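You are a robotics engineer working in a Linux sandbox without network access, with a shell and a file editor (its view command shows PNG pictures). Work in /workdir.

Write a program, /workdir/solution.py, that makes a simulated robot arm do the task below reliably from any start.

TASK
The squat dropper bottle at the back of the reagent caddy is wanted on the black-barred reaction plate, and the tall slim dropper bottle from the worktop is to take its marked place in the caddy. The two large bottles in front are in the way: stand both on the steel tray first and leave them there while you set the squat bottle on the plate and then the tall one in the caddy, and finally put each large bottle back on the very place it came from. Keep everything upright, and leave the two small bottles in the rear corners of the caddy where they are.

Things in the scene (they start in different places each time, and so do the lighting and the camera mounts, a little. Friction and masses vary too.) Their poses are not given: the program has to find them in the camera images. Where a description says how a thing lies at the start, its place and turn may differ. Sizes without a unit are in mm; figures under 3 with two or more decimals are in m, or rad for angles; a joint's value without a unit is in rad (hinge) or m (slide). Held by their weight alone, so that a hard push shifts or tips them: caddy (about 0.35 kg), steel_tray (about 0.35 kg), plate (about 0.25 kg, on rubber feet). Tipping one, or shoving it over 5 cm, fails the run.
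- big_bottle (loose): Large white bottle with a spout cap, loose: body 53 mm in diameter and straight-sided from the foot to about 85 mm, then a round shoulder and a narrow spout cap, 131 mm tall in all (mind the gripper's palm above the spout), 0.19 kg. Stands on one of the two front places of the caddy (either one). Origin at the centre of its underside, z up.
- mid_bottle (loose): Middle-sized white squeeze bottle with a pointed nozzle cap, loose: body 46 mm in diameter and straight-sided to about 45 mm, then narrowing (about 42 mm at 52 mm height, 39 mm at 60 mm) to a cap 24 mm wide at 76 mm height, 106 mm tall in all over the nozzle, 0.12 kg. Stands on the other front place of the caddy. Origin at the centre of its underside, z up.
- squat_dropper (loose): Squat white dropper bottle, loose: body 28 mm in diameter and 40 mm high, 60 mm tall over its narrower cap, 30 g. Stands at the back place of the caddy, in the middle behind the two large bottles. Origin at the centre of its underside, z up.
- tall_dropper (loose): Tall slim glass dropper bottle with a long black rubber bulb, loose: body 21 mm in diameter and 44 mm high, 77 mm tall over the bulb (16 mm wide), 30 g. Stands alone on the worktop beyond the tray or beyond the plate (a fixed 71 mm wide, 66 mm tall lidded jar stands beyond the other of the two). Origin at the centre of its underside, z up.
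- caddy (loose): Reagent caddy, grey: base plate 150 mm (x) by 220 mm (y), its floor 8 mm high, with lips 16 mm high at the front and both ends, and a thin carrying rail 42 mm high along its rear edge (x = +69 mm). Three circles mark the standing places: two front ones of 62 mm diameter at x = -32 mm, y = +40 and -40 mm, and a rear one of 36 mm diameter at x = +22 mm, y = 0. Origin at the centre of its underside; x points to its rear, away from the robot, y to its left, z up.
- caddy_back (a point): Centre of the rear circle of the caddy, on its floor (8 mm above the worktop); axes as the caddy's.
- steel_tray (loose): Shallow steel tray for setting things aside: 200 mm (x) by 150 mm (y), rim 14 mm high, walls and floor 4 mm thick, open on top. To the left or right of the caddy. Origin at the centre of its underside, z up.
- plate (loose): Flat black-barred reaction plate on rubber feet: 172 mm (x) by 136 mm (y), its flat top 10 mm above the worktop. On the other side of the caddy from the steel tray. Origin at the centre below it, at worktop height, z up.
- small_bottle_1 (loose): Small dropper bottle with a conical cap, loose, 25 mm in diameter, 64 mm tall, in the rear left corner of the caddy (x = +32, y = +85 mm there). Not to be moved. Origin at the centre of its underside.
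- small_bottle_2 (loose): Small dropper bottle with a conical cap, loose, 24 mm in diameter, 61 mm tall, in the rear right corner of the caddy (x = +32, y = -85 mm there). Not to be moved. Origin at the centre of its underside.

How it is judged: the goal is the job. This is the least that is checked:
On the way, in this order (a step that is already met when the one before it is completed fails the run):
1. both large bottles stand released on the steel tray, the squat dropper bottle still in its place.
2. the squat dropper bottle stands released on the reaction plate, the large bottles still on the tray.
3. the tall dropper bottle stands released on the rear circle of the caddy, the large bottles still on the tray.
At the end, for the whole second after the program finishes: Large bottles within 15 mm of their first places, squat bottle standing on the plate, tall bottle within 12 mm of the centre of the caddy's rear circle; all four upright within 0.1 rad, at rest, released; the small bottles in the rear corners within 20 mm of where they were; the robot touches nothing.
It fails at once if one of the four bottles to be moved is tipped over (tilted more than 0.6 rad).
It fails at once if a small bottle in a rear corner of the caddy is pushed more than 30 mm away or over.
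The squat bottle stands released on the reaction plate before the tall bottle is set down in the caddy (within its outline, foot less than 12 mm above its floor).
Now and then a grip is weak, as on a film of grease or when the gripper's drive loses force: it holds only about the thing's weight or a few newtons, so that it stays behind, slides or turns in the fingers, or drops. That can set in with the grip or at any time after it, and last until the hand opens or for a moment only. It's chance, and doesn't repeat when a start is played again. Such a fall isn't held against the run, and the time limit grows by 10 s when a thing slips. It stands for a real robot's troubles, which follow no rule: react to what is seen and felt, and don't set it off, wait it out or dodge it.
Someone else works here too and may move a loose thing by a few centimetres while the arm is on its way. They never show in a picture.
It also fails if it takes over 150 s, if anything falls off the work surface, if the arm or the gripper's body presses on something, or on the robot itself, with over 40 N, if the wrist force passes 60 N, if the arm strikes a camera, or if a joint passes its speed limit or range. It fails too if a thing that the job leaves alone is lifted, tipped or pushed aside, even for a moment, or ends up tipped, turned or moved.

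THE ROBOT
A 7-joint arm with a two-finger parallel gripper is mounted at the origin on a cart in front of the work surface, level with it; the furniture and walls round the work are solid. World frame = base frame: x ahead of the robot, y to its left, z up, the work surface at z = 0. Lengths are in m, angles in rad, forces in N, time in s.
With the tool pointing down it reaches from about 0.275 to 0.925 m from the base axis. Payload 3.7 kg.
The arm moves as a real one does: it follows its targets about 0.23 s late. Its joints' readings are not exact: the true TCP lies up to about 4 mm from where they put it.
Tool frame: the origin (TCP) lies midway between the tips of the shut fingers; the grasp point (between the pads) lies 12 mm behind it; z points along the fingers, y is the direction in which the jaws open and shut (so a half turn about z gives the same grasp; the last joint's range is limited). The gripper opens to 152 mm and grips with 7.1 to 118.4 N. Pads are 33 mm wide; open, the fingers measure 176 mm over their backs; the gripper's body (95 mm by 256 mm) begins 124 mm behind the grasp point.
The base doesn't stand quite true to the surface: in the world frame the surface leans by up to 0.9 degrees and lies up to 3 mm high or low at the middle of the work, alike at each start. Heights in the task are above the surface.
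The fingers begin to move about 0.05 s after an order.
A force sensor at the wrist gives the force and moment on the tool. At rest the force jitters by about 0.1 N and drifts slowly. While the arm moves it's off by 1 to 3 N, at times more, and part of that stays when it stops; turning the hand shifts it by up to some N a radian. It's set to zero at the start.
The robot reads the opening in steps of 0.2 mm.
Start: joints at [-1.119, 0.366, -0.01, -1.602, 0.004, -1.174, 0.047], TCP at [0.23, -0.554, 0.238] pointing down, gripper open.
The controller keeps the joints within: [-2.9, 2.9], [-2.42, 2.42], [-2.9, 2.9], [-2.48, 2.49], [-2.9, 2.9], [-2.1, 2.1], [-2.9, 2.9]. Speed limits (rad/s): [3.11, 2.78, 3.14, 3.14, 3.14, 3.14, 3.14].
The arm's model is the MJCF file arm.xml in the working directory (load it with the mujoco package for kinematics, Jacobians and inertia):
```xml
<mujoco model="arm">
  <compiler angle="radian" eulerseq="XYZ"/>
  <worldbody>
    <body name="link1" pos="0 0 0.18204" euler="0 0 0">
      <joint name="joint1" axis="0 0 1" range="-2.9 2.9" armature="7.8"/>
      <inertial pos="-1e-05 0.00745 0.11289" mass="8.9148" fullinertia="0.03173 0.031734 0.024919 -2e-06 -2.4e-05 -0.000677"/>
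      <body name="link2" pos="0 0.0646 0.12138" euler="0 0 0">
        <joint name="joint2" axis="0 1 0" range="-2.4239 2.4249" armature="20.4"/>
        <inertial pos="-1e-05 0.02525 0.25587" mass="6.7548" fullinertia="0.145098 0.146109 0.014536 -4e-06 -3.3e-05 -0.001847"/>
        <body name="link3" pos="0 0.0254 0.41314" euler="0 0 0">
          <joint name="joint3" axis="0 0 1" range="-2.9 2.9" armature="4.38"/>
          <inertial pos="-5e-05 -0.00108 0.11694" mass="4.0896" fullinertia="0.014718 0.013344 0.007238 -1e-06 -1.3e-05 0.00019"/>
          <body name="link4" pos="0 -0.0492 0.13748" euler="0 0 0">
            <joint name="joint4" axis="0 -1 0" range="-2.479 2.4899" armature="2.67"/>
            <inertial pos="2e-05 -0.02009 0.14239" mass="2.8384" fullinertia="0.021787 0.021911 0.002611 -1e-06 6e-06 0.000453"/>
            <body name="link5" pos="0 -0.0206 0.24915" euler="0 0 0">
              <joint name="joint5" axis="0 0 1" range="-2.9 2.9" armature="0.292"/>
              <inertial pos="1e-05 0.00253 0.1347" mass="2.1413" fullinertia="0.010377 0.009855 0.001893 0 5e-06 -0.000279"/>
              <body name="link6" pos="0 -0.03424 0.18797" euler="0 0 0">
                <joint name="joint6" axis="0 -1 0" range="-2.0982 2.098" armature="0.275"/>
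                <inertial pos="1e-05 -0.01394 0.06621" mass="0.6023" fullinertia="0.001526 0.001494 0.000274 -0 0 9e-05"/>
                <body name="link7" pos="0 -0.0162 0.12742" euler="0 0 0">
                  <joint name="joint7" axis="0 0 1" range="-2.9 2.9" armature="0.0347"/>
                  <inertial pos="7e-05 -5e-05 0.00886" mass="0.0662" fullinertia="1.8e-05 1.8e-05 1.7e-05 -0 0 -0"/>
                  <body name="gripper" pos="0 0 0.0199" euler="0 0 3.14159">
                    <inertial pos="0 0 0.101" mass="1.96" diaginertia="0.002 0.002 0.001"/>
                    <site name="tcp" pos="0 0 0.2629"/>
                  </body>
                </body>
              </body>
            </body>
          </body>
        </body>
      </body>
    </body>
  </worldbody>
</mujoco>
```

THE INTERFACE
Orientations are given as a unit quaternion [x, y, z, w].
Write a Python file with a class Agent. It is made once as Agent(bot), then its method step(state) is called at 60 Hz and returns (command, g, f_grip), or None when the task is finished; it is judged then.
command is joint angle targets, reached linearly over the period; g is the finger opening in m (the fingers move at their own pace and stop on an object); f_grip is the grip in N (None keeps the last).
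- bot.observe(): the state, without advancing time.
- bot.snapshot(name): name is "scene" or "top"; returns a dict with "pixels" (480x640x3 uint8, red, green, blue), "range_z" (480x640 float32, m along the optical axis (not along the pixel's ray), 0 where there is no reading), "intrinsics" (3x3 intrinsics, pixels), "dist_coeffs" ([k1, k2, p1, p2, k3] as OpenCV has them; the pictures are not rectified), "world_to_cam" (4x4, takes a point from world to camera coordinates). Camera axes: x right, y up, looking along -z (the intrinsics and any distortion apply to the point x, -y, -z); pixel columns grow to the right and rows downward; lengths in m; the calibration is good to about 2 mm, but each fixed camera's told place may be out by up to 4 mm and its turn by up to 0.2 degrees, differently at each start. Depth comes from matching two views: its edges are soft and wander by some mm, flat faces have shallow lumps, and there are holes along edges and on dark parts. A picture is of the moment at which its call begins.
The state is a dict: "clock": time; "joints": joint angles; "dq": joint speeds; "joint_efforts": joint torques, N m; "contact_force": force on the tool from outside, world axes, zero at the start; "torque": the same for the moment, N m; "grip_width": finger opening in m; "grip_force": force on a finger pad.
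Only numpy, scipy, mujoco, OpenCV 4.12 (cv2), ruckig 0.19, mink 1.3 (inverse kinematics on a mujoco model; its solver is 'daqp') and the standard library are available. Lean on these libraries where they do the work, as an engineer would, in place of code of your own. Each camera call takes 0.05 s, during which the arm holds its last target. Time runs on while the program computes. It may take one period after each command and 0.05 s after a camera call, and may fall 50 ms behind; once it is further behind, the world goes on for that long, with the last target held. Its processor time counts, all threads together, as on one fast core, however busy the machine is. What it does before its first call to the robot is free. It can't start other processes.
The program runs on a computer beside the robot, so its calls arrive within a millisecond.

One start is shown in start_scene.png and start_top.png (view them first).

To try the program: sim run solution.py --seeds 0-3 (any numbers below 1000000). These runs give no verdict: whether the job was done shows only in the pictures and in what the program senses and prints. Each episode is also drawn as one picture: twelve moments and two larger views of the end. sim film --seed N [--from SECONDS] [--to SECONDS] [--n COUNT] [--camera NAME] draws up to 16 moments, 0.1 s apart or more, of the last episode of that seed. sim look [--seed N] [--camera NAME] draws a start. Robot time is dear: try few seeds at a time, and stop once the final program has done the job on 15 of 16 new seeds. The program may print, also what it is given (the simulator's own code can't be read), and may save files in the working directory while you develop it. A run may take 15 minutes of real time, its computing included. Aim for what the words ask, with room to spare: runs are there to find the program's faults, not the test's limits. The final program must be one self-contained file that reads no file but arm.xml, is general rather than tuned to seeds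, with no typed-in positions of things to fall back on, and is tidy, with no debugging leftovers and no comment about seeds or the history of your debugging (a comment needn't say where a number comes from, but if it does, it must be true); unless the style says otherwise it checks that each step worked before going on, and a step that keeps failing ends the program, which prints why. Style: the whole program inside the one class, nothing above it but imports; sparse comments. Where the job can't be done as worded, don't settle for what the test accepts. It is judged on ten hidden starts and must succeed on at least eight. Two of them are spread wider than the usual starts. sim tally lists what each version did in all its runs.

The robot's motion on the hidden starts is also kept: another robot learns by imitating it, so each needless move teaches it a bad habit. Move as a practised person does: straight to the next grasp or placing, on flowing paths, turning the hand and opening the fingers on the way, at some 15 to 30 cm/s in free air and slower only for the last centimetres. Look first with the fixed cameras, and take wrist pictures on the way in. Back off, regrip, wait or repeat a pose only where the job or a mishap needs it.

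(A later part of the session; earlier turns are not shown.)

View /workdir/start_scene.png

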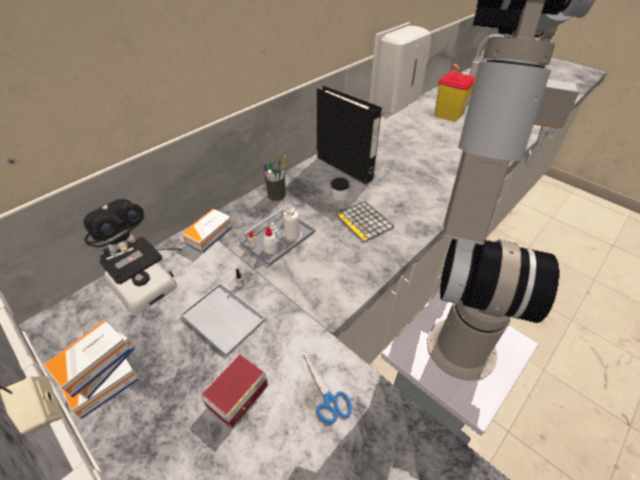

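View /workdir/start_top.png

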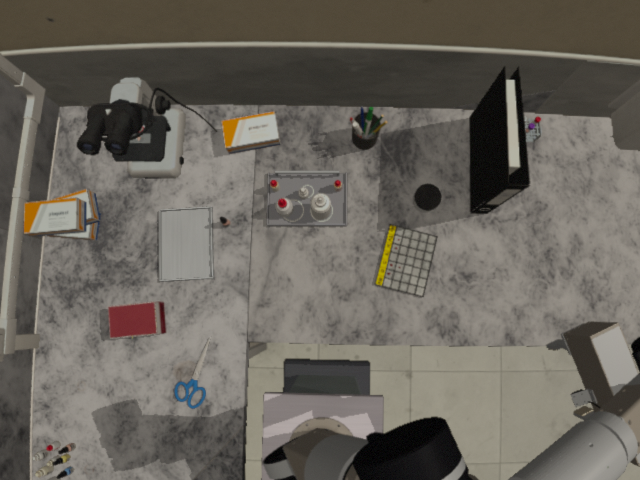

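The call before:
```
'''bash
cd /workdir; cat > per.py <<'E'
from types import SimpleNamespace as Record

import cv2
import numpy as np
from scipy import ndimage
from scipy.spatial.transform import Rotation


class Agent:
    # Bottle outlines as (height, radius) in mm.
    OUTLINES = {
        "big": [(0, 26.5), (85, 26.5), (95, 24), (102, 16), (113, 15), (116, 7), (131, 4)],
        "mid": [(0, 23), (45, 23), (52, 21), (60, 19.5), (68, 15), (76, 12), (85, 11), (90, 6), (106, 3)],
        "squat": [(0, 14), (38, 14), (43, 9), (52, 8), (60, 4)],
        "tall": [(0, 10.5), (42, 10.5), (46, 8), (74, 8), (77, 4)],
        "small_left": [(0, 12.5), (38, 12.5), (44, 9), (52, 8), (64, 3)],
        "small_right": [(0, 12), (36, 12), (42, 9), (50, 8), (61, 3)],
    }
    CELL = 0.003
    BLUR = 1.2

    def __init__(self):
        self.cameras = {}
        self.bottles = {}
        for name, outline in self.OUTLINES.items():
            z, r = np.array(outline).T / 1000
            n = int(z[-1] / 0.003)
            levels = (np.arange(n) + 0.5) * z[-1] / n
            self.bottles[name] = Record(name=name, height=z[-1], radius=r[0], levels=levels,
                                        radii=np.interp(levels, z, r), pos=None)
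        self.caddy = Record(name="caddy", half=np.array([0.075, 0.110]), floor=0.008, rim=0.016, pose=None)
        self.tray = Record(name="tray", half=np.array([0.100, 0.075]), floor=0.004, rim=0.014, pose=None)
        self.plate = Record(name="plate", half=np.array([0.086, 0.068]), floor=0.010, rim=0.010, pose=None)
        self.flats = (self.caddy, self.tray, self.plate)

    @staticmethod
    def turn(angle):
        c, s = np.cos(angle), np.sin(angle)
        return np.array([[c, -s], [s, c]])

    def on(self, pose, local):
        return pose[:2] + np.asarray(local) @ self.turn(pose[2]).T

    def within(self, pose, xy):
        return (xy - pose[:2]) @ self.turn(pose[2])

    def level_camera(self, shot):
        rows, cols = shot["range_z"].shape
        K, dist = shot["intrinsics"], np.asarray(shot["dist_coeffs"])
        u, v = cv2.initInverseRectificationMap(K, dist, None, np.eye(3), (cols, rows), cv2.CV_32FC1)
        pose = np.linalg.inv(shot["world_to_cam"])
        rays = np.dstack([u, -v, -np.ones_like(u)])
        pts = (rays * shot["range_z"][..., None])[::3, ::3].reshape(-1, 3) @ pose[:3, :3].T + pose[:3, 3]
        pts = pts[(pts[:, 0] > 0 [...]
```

View /workdir/pics/a.png

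View /workdir/pics/b.png

```text
level 0.12999044999999998 [-0.0026  0.0037  0.0014] [-0.0073  0.0061  0.0021]
 spot 4 [([0.674, 0.099], 7.2, 0.76), ([0.646, 0.007], 14.5, -0.08), ([0.86, -0.076], 16.6, 0.01)]
 caddy namespace(pose=array([ 0.69  ,  0.0529, -0.24  ]), gain=np.float32(0.08534011), visible=np.float32(0.7120697), match=np.float32(0.88240683)) [ 0.0019 -0.0005  0.015 ] [np.float32(0.06142505), np.float32(0.016233321)]
 spot 11 [([0.595, 0.266], 4.7, 0.33), ([0.846, 0.148], 12.4, 0.59), ([0.829, 0.247], 17.4, 0.49)]
 opts [[(6.2, 0.88), (0.3, 0.94)], [(7.5, 1.04), (15.3, 0.67)]]
 t 0.4504795939999999
  big         [-29.2  41.1] [ 0.1 -0.1] [-13.9  -2.9] [-0.1 -0.7] [-12.1  -0.9] [0.77, 0.82] [0.94, 0.9]
  mid         [-36.3 -57.2] [-0.  0.] [-6.  -2.9] [-0.1  0.1] [-6.5 -2.3] [0.77, 0.78] [0.91, 0.87]
  squat       [19. -9.] [0. 0.] [-9.4 -0.1] [-1.2 -0.5] [-12.3   2.7] [0.61, 0.32] [1.0, 0.93]
  tall        [-141.9  186.3] [ 0.2 -0. ] [-11.6   0.1] [-0.4  0.8] [-12.9  -1.1] [0.47, 0.48] [0.75, 0.98]
  small_left  [35.4 90.4] [0.1 0. ] [-8.2 -5.5] [0.  0.1] [-10.4  -5.6] [0.83, 0.7] [0.96, 0.99]
  small_right [ 30.9 -85.6] [-0. -0.] [ 0.9 -6.6] [1.3 0.1] [-2.  -7.1] [0.85, 0.39] [1.0, 0.64]
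   caddy [ 0.692   0.0524 -0.225 ] [-0.012 -0.004  0.   ] 1.22
   tray [ 0.527  -0.2046  0.12  ] [-0.004 -0.004  0.   ] 1.16
   plate [ 0.584   0.3794 -0.24  ] [-0.012  0.004  0.   ] 0.77
   ring scene [-0.0085 -0.0011  0.    ] [np.float32(0.02138602), np.float32(0.004027291)]
level 0.11838789599999999 [-0.0052  0.0005  0.0078] [-0.0008 -0.0006  0.0034]
 spot 5 [([0.545, -0.078], 9.1, 0.66), ([0.548, 0.038], 15.1, -0.05), ([0.888, -0.107], 19.2, 0.19)]
 caddy namespace(pose=array([ 0.5749, -0.0141,  0.02  ]), gain=np.float32(0.10017767), visible=np.float32(0.71393615), match=np.float32(1.0285473)) [0.001 0.    0.015] [np.float32(0.052431185), np.float32(0.015919812)]
 spot 12 [([0.691, 0.14], 6.3, 0.17), ([0.845, 0.148], 12.9, 0.57), ([0.832, -0.098], 15.8, 0.44)]
 opts [[(6.7, 0.96), (-2.2, -0.7)], [(7.7, 1.09), (19.4, 0.85)]]
 t 0.456540175
  big         [-33.5 -62.9] [-0.1  0.2] [5.7 0.2] [0.6 0.5] [5.8 0.7] [0.75, 0.78] [0.93, 0.89]
  mid         [-26.8  54.7] [-0. -0.] [4.1 0.1] [ 0.7 -0.4] [3.  0.2] [0.81, 0.74] [0.99, 0.95]
  squat       [ 6.2 -4.2] [0.  0.1] [11.3 -2. ] [ 0.9 -0.5] [10.  -1.5] [0.42, 0.69] [0.95, 0.87]
  tall        [120.2 150.2] [-0.1  0.1] [0.6 3.6] [-0.2  0.1] [0.2 5.1] [0.26, 0.54] [0.97, 0.86]
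  small_left  [32.8 84.4] [-0. -0.] [3.4 0. ] [-0.3  2.1] [3.9 0.5] [0.82, 0.82] [0.96, 0.99]
  small_right [ 32.5 -85.9] [-0.   0.1] [2.9 3.8] [-0.5  0.1] [2.2 5.3] [0.84, 0.66] [0.96, 0.84]
   caddy [ 0.5759 -0.0141  0.035 ] [0.    0.004 0.   ] 0.81
   tray [ 0.4529 -0.3091 -0.18  ] [ 0.008 -0.004  0.   ] 0.53
   plate [0.4459 0.2909 0.02  ] [0.004 0.004 0.   ] 0.7
   ring scene [ 0.0049  0.0032 -0.015 ] [np.float32(0.019998295), np.float32(0.005943179)]
level 0.122859096 [-0.0054  0.0065  0.0021] [-0.0016  0.0047 -0.001 ]
 spot 5 [([0.523, 0.007], 5.7, 0.83), ([0.885, -0.098], 19.0, 0.21), ([0.505, 0.093], 16.2, -0.09)]
 caddy namespace(pose=array([0.5433, 0.0529, 0.24  ]), gain=np.float32(0.09981404), visible=np.float32(0.7463972), match=np.float32(0.98144853)) [ 0.001   0.0002 -0.045 ] [np.float32(0.034123138), np.float32(0.010417922)]
 spot 10 [([0.653, -0.173], 5.7, 0.31), ([0.817, 0.257], 16.7, 0.48), ([0.29, 0.556], 15.7, 0.31)]
 opts [[(2.9, 0.4), (-5.9, -0.87)], [(8.1, 1.15), (11.8, 0.51)]]
 t 0.4576894519999999
  big         [-30.1 -41.6] [0.1 0. ] [ 4.4 -4.2] [0.1 1.7] [ 4.2 -3.4] [0.75, 0.78] [0.86, 0.93]
  mid         [-29.2  45.2] [0. 0.] [ 6.5 -3.3] [-0.1  1.1] [ 6.8 -3.9] [0.78, 0.78] [0.92, 0.98]
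  squat       [19.1  0.8] [ 0. -0.] [ 7. -6.] [0.9 0.3] [ 5.5 -5.6] [0.79, 0.7] [1.0, 0.98]
  tall        [  62.6 -242.6] [-0.1  0.1] [ 2.7 -4.2] [-1.   0.6] [ 2.8 -3. ] [0.42, 0.46] [0.94, 0.78]
  small_left  [29.6 84.5] [-0. -0.] [ 4.  -4.9] [0.6 0.9] [ 4.5 -3.7] [0.79, 0.7] [1.0, 0.92]
  small_right [ 35.  -83.3] [ 0.  -0.1] [ 8.5 -4.3] [ 0.7 -0.9] [ 8.1 -4.8] [0.87, 0.71] [1.0, 0.95]
   caddy [0.5443 0.0531 0.195 ] [ 0.004 -0.004  0.05 ] 0.99
   tray [ 0.5193 -0.2719 -0.04  ] [ 0.012 -0.008  0.05 ] 0.96
   plate [0.4043 0.3151 0.02  ] [0.004 0.    0.   ] 0.72
   ring scene [ 0.0049 -0.0041 -0.03  ] [np.float32(0.015084461), np.float32(0.0066847205)]
level 0.1134723339999999 [-0.0064  0.0037 -0.0004] [-0.0059  0.0017  0.0025]
 spot 5 [([0.537, 0.079], 6.5, 0.79), ([0.887, -0.106], 17.7, 0.29), ([0.855, -0.075], 16.6, 0.03)]
 caddy namespace(pose=array([ 0.5572,  0.0335, -0.2   ]), gain=np.float32(0.10647489), visible=np.float32(0.7366694), match=np.float32(1.0517157)) [-0.001   0.0002  0.015 ] [np.float32(0.0223768), np.float32(0.0059430557)]
 spot 11 [([0.58, 0.331], 5.6, 0.16), ([0.597, -0.198], 16.4, 0.4), ([0.364, 0.481], 20.2, 0.21)]
 opts [[(5.5, 0.79), (-4.0, -0.84)], [(6.4, 0.89), (16.7, 0.73)]]
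 t 0.4516280239999997
  big         [-27.1  42.2] [-0.1 -0.1] [4.5 0.1] [ 0.3 -0.3] [ 5.1 -0.9] [0.73, 0.74] [0.9, 0.89]
  mid         [-32.2 -40.4] [-0. -0.] [ 7.7 -3.2] [ 0.4 -0.6] [ 7.9 -4.1] [0.82, 0.82] [0.96, 0.94]
  squat       [21.3 -0.3] [-0.1  0.1] [5.  4.3] [-0.8  1. ] [4.3 5. ] [0.68, 0.0] [0.99, 0.0]
  tall        [-31.2 297.1] [0.6 0.7] [1.6 0.5] [0.2 0. ] [1.5 0.8] [0.3, 0.62] [0.8, 0.95]
  small_left  [36.  86.1] [-0. -0.] [ 0.5 -7.3] [-1.8 -1.5] [ 5.  -7.9] [0.76, 0.79] [0.92, 0.84]
  small_right [ 26.2 -87.6] [ 0. -0.] [6.6 0.1] [1.  0.3] [ 8.1 -1.4] [0.75, 0.53] [0.95, 0.81]
   caddy [ 0.5562  0.0337 -0.185 ] [ 0.004 -0.004 -0.05 ] 0.88
   tray [ 0.4362 -0.2363 -0.16  ] [ 0.008 -0.004 -0.05 ] 1.18
   plate [ 0.4142  0.3207 -0.02  ] [-0.004  0.     0.   ] 0.71
   ring scene [ 0.0059 -0.0011 -0.015 ] [np.float32(0.0334924), np.float32(0.0101382695)]
level 0.114355384 [-0.002   0.0053  0.0024] [-0.0008  0.0061  0.001 ]
 spot 6 [([0.578, 0.084], 5.7, 0.85), ([0.56, 0.004], 15.4, -0.07), ([0.861, -0.079], 17.1, 0.04)]
 caddy namespace(pose=array([ 0.596 ,  0.0403, -0.18  ]), gain=np.float32(0.11321317), visible=np.float32(0.73581344), match=np.float32(1.1318747)) [ 0.0008 -0.0012  0.    ] [np.float32(0.053474817), np.float32(0.009839956)]
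 spot 14 [([0.625, 0.284], 4.3, 0.55), ([0.838, -0.093], 15.8, 0.45), ([0.35, 0.451], 16.6, 0.45)]
 opts [[(5.4, 0.77), (-0.3, -0.26)], [(5.1, 0.72), (15.8, 0.69)]]
 t 0.45928862800000037
  big         [-27.6  40.9] [-0. -0.] [-6.9  5. ] [-0.1 -0.8] [-7.  4.] [0.78, 0.74] [0.87, 0.9]
  mid         [-32.5 -39.5] [-0. -0.] [-4.6  5.9] [ 1.1 -0.1] [-4.7  6. ] [0.8, 0.81] [0.99, 0.94]
  squat       [20.4  1.8] [-0.  0.] [0. 0.] [ 0.5 -0.7] [0. 0.] [0.63, 0.0] [1.0, 0.0]
  tall        [-16.3 246. ] [0.7 0.7] [-5.9  7.3] [ 1.6 -0.8] [-6.5  7.5] [0.67, 0.44] [0.86, 0.98]
  small_left  [37.6 84.3] [-0.  0.] [-3.4  2.7] [-1.8  0.2] [-5.8  2.3] [0.83, 0.78] [0.98, 0.98]
  small_right [ 28.6 -86.6] [ 0. -0.] [-1.2  0.7] [1.8 1.3] [-5.5  3.1] [0.8, 0.62] [1.0, 0.74]
   caddy [ 0.5968  0.0391 -0.18  ] [-0.008  0.004 -0.05 ] 0.89
   tray [ 0.5368 -0.1679 -0.24  ] [ 0.    -0.004  0.   ] 0.98
   plate [ 0.4968  0.3591 -0.18  ] [-0.008  0.004  0.   ] 0.74
   ring scene [-0.004   0.0058 -0.015 ] [np.float32(0.019553086), np.float32(0.0044617453)]
level 0.10561786999999967 [-0.0041  0.0028  0.0053] [-0.0017  0.0035  0.0033]
 spot 5 [([0.483, 0.116], 7.9, 0.74), ([0.854, -0.075], 16.9, -0.01), ([0.47, 0.011], 16.1, -0.12)]
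 caddy namespace(pose=array([ 0.5066,  0.0724, -0.06  ]), gain=np.float32(0.10434763), visible=np.float32(0.73986745), match=np.float32(1.0296799)) [ 0.0028 -0.0032 -0.015 ] [np.float32(0.03201123), np.float32(0.010218008)]
 spot 11 [([0.54, -0.273], 4.5, 0.54), ([0.847, 0.15], 13.0, 0.56), ([0.868, 0.284], 16.8, 0.39)]
 opts [[(5.9, 0.83), (10.9, 0.5)], [(5.3, 1.01), (-8.6, -0.38)]]
 t 0.4259671840000001
  big         [-30.7  44.7] [0.  0.1] [ 3.6 -0.3] [ 0.9 -0.7] [3.9 0.6] [0.79, 0.74] [0.98, 0.9]
  mid         [-34.1 -61.2] [ 0. -0.] [ 3.1 -0.6] [-0.2 -0.6] [4.4 0.2] [0.71, 0.81] [0.99, 0.92]
  squat       [16.  -8.9] [-0. -0.] [7.1 0.1] [0.7 1.7] [8.4 0.6] [0.82, 0.63] [0.99, 0.73]
  tall        [  56.3 -339.4] [ 0.6 -0.5] [7.2 3.4] [0.4 0.8] [5.5 2. ] [0.65, 0.49] [0.97, 0.94]
  small_left  [31.3 83.4] [ 0. -0.] [3.8 2.3] [0.1 0.7] [3.8 1.2] [0.67, 0.68] [0.94, 0.83]
  small_right [ 32.4 -84.2] [-0. -0.] [-0.1  3.1] [-1.2  0.3] [0.7 3.4] [0.79, 0.61] [1.0, 0.84]
   caddy [ 0.5094  0.0692 -0.075 ] [0.    0.004 0.   ] 0.85
   tray [ 0.5544  0.4142 -0.08  ] [0.004 0.    0.   ] 1.12
   plate [ 0.3944 -0.2338  0.16  ] [0.004 0.004 0.   ] 0.58
   ring scene [0.0032 0.0028 0.015 ] [np.float32(0.02038571), np.float32(0.007841801)]
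level 0.10653066100000075 [-0.0043  0.0046  0.0012] [-0.0019  0.002   0.0033]
 spot 7 [([0.651, -0.119], 8.8, 0.69), ([0.664, -0.037], 14.6, 0.02), ([0.864, -0.124], 16.9, 0.02)]
 caddy namespace(pose=array([ 0.687, -0.083, -0.12 ]), gain=np.float32(0.092283756), visible=np.float32(0.7118101), match=np.float32(0.9521209)) [ 0.0012  0.0019 -0.015 ] [np.float32(0.028764002), np.float32(0.0068513076)]
 spot 13 [([0.65, 0.155], 5.5, 0.32), ([0.309, 0.442], 12.6, 0.54), ([0.37, 0.448], 15.2, 0.46)]
 opts [[(8.4, 1.17), (11.7, 0.51)], [(4.9, 0.69), (-2.6, -0.58)]]
 t 0.46236680700000043
  big         [-32.2 -41.4] [0.  0.1] [3.5 2.1] [0.3 2. ] [3.5 1.7] [0.77, 0.69] [0.92, 0.9]
  mid         [-31.4  40.8] [-0. -0.] [ 6.3 -2.6] [ 0.2 -0.1] [ 5.6 -3.4] [0.84, 0.83] [0.97, 0.89]
  squat       [20.5  4.9] [0. 0.] [ 4.5 -2.4] [ 0.5 -1.2] [ 6.7 -3.4] [0.71, 0.36] [0.94, 0.5]
  tall        [-69.9 229. ] [-0.2 -0.5] [ 4.  -2.7] [-2.2 -2. ] [ 1.5 -1.6] [0.43, 0.63] [0.99, 0.94]
  small_left  [34. 84.] [-0. -0.] [5.6 0.4] [-1.4  0.4] [3.2 1.3] [0.82, 0.81] [0.96, 0.93]
  small_right [ 31.8 -82.6] [0.  0.1] [0. 0.] [ 0.6 -0.2] [0. 0.] [0.82, 0.0] [0.98, 0.0]
   caddy [ 0.6882 -0.0811 -0.135 ] [0.004 0.    0.05 ] 0.73
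   tray [ 0.5112  0.3039 -0.22  ] [ 0.004 -0.004  0.   ] 0.78
   plate [ 0.5032 -0.3691 -0.14  ] [0.008 0.004 0.05 ] 0.54
   ring scene [0.0061 0.0002 0.    ] [np.float32(0.018159796), np.float32(0.005084356)]
level 0.11810426600000046 [0.0001 0.0049 0.    ] [-0.0039  0.003  -0.0003]
 spot 7 [([0.512, 0.076], 5.3, 0.82), ([0.356, 0.847], 12.2, 0.56), ([0.417, 0.845], 15.3, 0.26)]
 caddy namespace(pose=array([ 0.5364,  0.0318, -0.14  ]), gain=np.float32(0.09303744), visible=np.float32(0.758102), match=np.float32(0.9002701)) [0.0011 0.0009 0.015 ] [np.float32(0.018132258), np.float32(0.004610308)]
 spot 8 [([0.54, 0.255], 4.6, 0.43), ([0.654, -0.107], 15.6, 0.4), ([0.889, 0.211], 19.9, 0.34)]
 opts [[(5.0, 0.7), (-5.3, -0.69)], [(5.2, 0.73), (13.1, 0.57)]]
 t 0.45878359700000004
  big         [-30.5  39.5] [ 0.1 -0. ] [-2.5  0. ] [0.2 0.6] [-2.7  0.8] [0.72, 0.77] [0.9, 0.93]
  mid         [-30.6 -40.2] [-0.  0.] [-3.4 -3.2] [-0.7  0.6] [-2.7 -3.4] [0.76, 0.71] [0.98, 0.94]
  squat       [19.1 -0.7] [-0. -0.] [0. 0.] [1.  0.3] [0. 0.] [0.7, 0.0] [0.99, 0.0]
  tall        [-24.8 221.2] [0.  0.1] [-1.9  1.5] [ 0.8 -0.7] [-2.7  0.7] [0.56, 0.59] [0.88, 0.96]
  small_left  [33.4 87.6] [-0. -0.] [-2.7 -3.9] [-0.9 -0.6] [-2.4 -5.2] [0.7, 0.8] [0.96, 0.83]
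  small_right [ 31.7 -82.9] [-0. -0.] [-8.  -5.6] [ 0.9 -1.2] [-7.4 -5.9] [0.74, 0.47] [0.98, 0.8]
   caddy [ 0.5375  0.0326 -0.125 ] [-0.004  0.     0.   ] 1.09
   tray [ 0.5825 -0.2774  0.16  ] [0. 0. 0.] 0.97
   plate [ 0.3875  0.3226 -0.1   ] [-0.004  0.     0.   ] 0.72
   ring scene [-0.0031 -0.0006 -0.015 ] [np.float32(0.022268636), np.float32(0.0072494624)]
level 0.11581834499999921 [-0.0064  0.0048 -0.0007] [0.0008 0.0019 0.0037]
 spot 5 [([0.561, 0.024], 6.9, 0.79), ([0.579, -0.06], 14.5, 0.01), ([0.891, -0.107], 18.2, 0.28)]
 caddy namespace(pose=array([ 0.6033, -0.0162,  0.16  ]), gain=np.float32(0.10688486), visible=np.float32(0.7359571), match=np.float32(1.0598975)) [-0.0003  0.002   0.015 ] [np.float32(0.010607246), np.float32(0.002860256)]
 spot 10 [([0.629, 0.157], 5.9, 0.3), ([0.837, -0.089], 16.2, 0.36), ([0.844, 0.166], 17.5, 0.46)]
 opts [[(7.3, 1.02), (13.4, 0.58)], [(5.3, 0.75), (-7.5, -0.79)]]
 t 0.4589595969999998
  big         [-35.   45.1] [ 0.1 -0. ] [ 8.6 -3.5] [ 0.7 -1. ] [ 8.5 -3.4] [0.75, 0.77] [0.95, 0.95]
  mid         [-35.1 -41.6] [ 0. -0.] [ 8.7 -0.2] [2.2 1.1] [8.9 1.4] [0.83, 0.73] [0.98, 0.9]
  squat       [18.5 -2.4] [-0.  0.] [ 7.7 -3.9] [ 0.1 -1.7] [ 7.9 -6.3] [0.77, 0.27] [1.0, 0.91]
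  tall        [ 55.8 164.1] [-0. -0.] [ 6.6 -1.1] [ 0.9 -0.7] [7.2 0.5] [0.43, 0.45] [0.97, 0.94]
  small_left  [32.3 80.4] [0. 0.] [6.1 0.9] [-0.5  0.1] [ 6.6 -2.5] [0.78, 0.8] [0.99, 0.87]
  small_right [ 27.2 -86. ] [0. 0.] [ 6.6 -1.6] [0.5 1.3] [ 6.1 -3.4] [0.78, 0.7] [0.98, 0.92]
   caddy [ 0.603  -0.0142  0.175 ] [ 0.004 -0.004  0.   ] 1.11
   tray [ 0.473   0.3058 -0.06  ] [ 0.008 -0.004  0.   ] 1.15
   plate [ 0.458  -0.3392 -0.12  ] [ 0.012  0.    -0.05 ] 0.56
   ring scene [ 0.0074 -0.0017 -0.03  ] [np.float32(0.011867718), np.float32(0.0028580944)]
level 0.11464684399999925 [-0.0035  0.0036  0.0018] [-0.0008  0.0053  0.0014]
 spot 5 [([0.582, -0.03], 6.4, 0.8), ([0.604, -0.117], 15.1, 0.04), ([0.894, -0.101], 19.1, 0.2)]
 caddy namespace(pose=array([ 0.6178, -0.0681,  0.14  ]), gain=np.float32(0.11303524), visible=np.float32(0.73432803), match=np.float32(1.129121)) [ 0.0011 -0.0009  0.    ] [np.float32(0.029021835), np.float32(0.007654039)]
 spot 9 [([0.626, -0.33], 5.6, 0.38), ([0.84, 0.197], 17.0, 0.47), ([0.647, 0.261], 17.2, 0.35)]
 opts [[(6.2, 0.87), (12.2, 0.54)], [(4.2, 0.63), (-5.0, -0.62)]]
 t 0.4441491709999994
  big         [-31.9  44. ] [-0.1 -0.1] [-5.9 -1.5] [-1.5  0.4] [-7.7 -0.5] [0.75, 0.74] [0.95, 0.9]
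  mid         [-22.6 -45.4] [-0.1 -0.1] [-4.8  1.4] [ 0.9 -0.2] [-3.   0.1] [0.79, 0.75] [0.99, 0.86]
  squat       [21.6  3. ] [0. 0.] [-8.3 -8.9] [-0.9  0.4] [-9.1 -7.4] [0.69, 0.0] [1.0, 0.0]
  tall        [ -28.9 -259.2] [-0.9  0.2] [-1.5 -8.1] [-1.7  0.4] [-4.9 -3.3] [0.55, 0.66] [0.99, 0.65]
  small_left  [34.3 86.9] [0. 0.] [-5.3 -1.8] [0.4 1.6] [-3.4  0.1] [0.6, 0.81] [0.94, 0.95]
  small_right [ 29.  -85.2] [0. 0.] [-9.2  3.8] [ 3.1 -0.9] [-6.   2.1] [0.85, 0.31] [1.0, 0.85]
   caddy [ 0.6189 -0.0689  0.14  ] [-0.008  0.     0.   ] 0.92
   tray [0.5289 0.3611 0.2   ] [-0.004 -0.004  0.   ] 1.18
   plate [ 0.4289 -0.3539 -0.22  ] [-0.004  0.004  0.   ] 0.56
   ring scene [-0.0065  0.0031  0.    ] [np.float32(0.015569254), np.float32(0.0054614744)]
```

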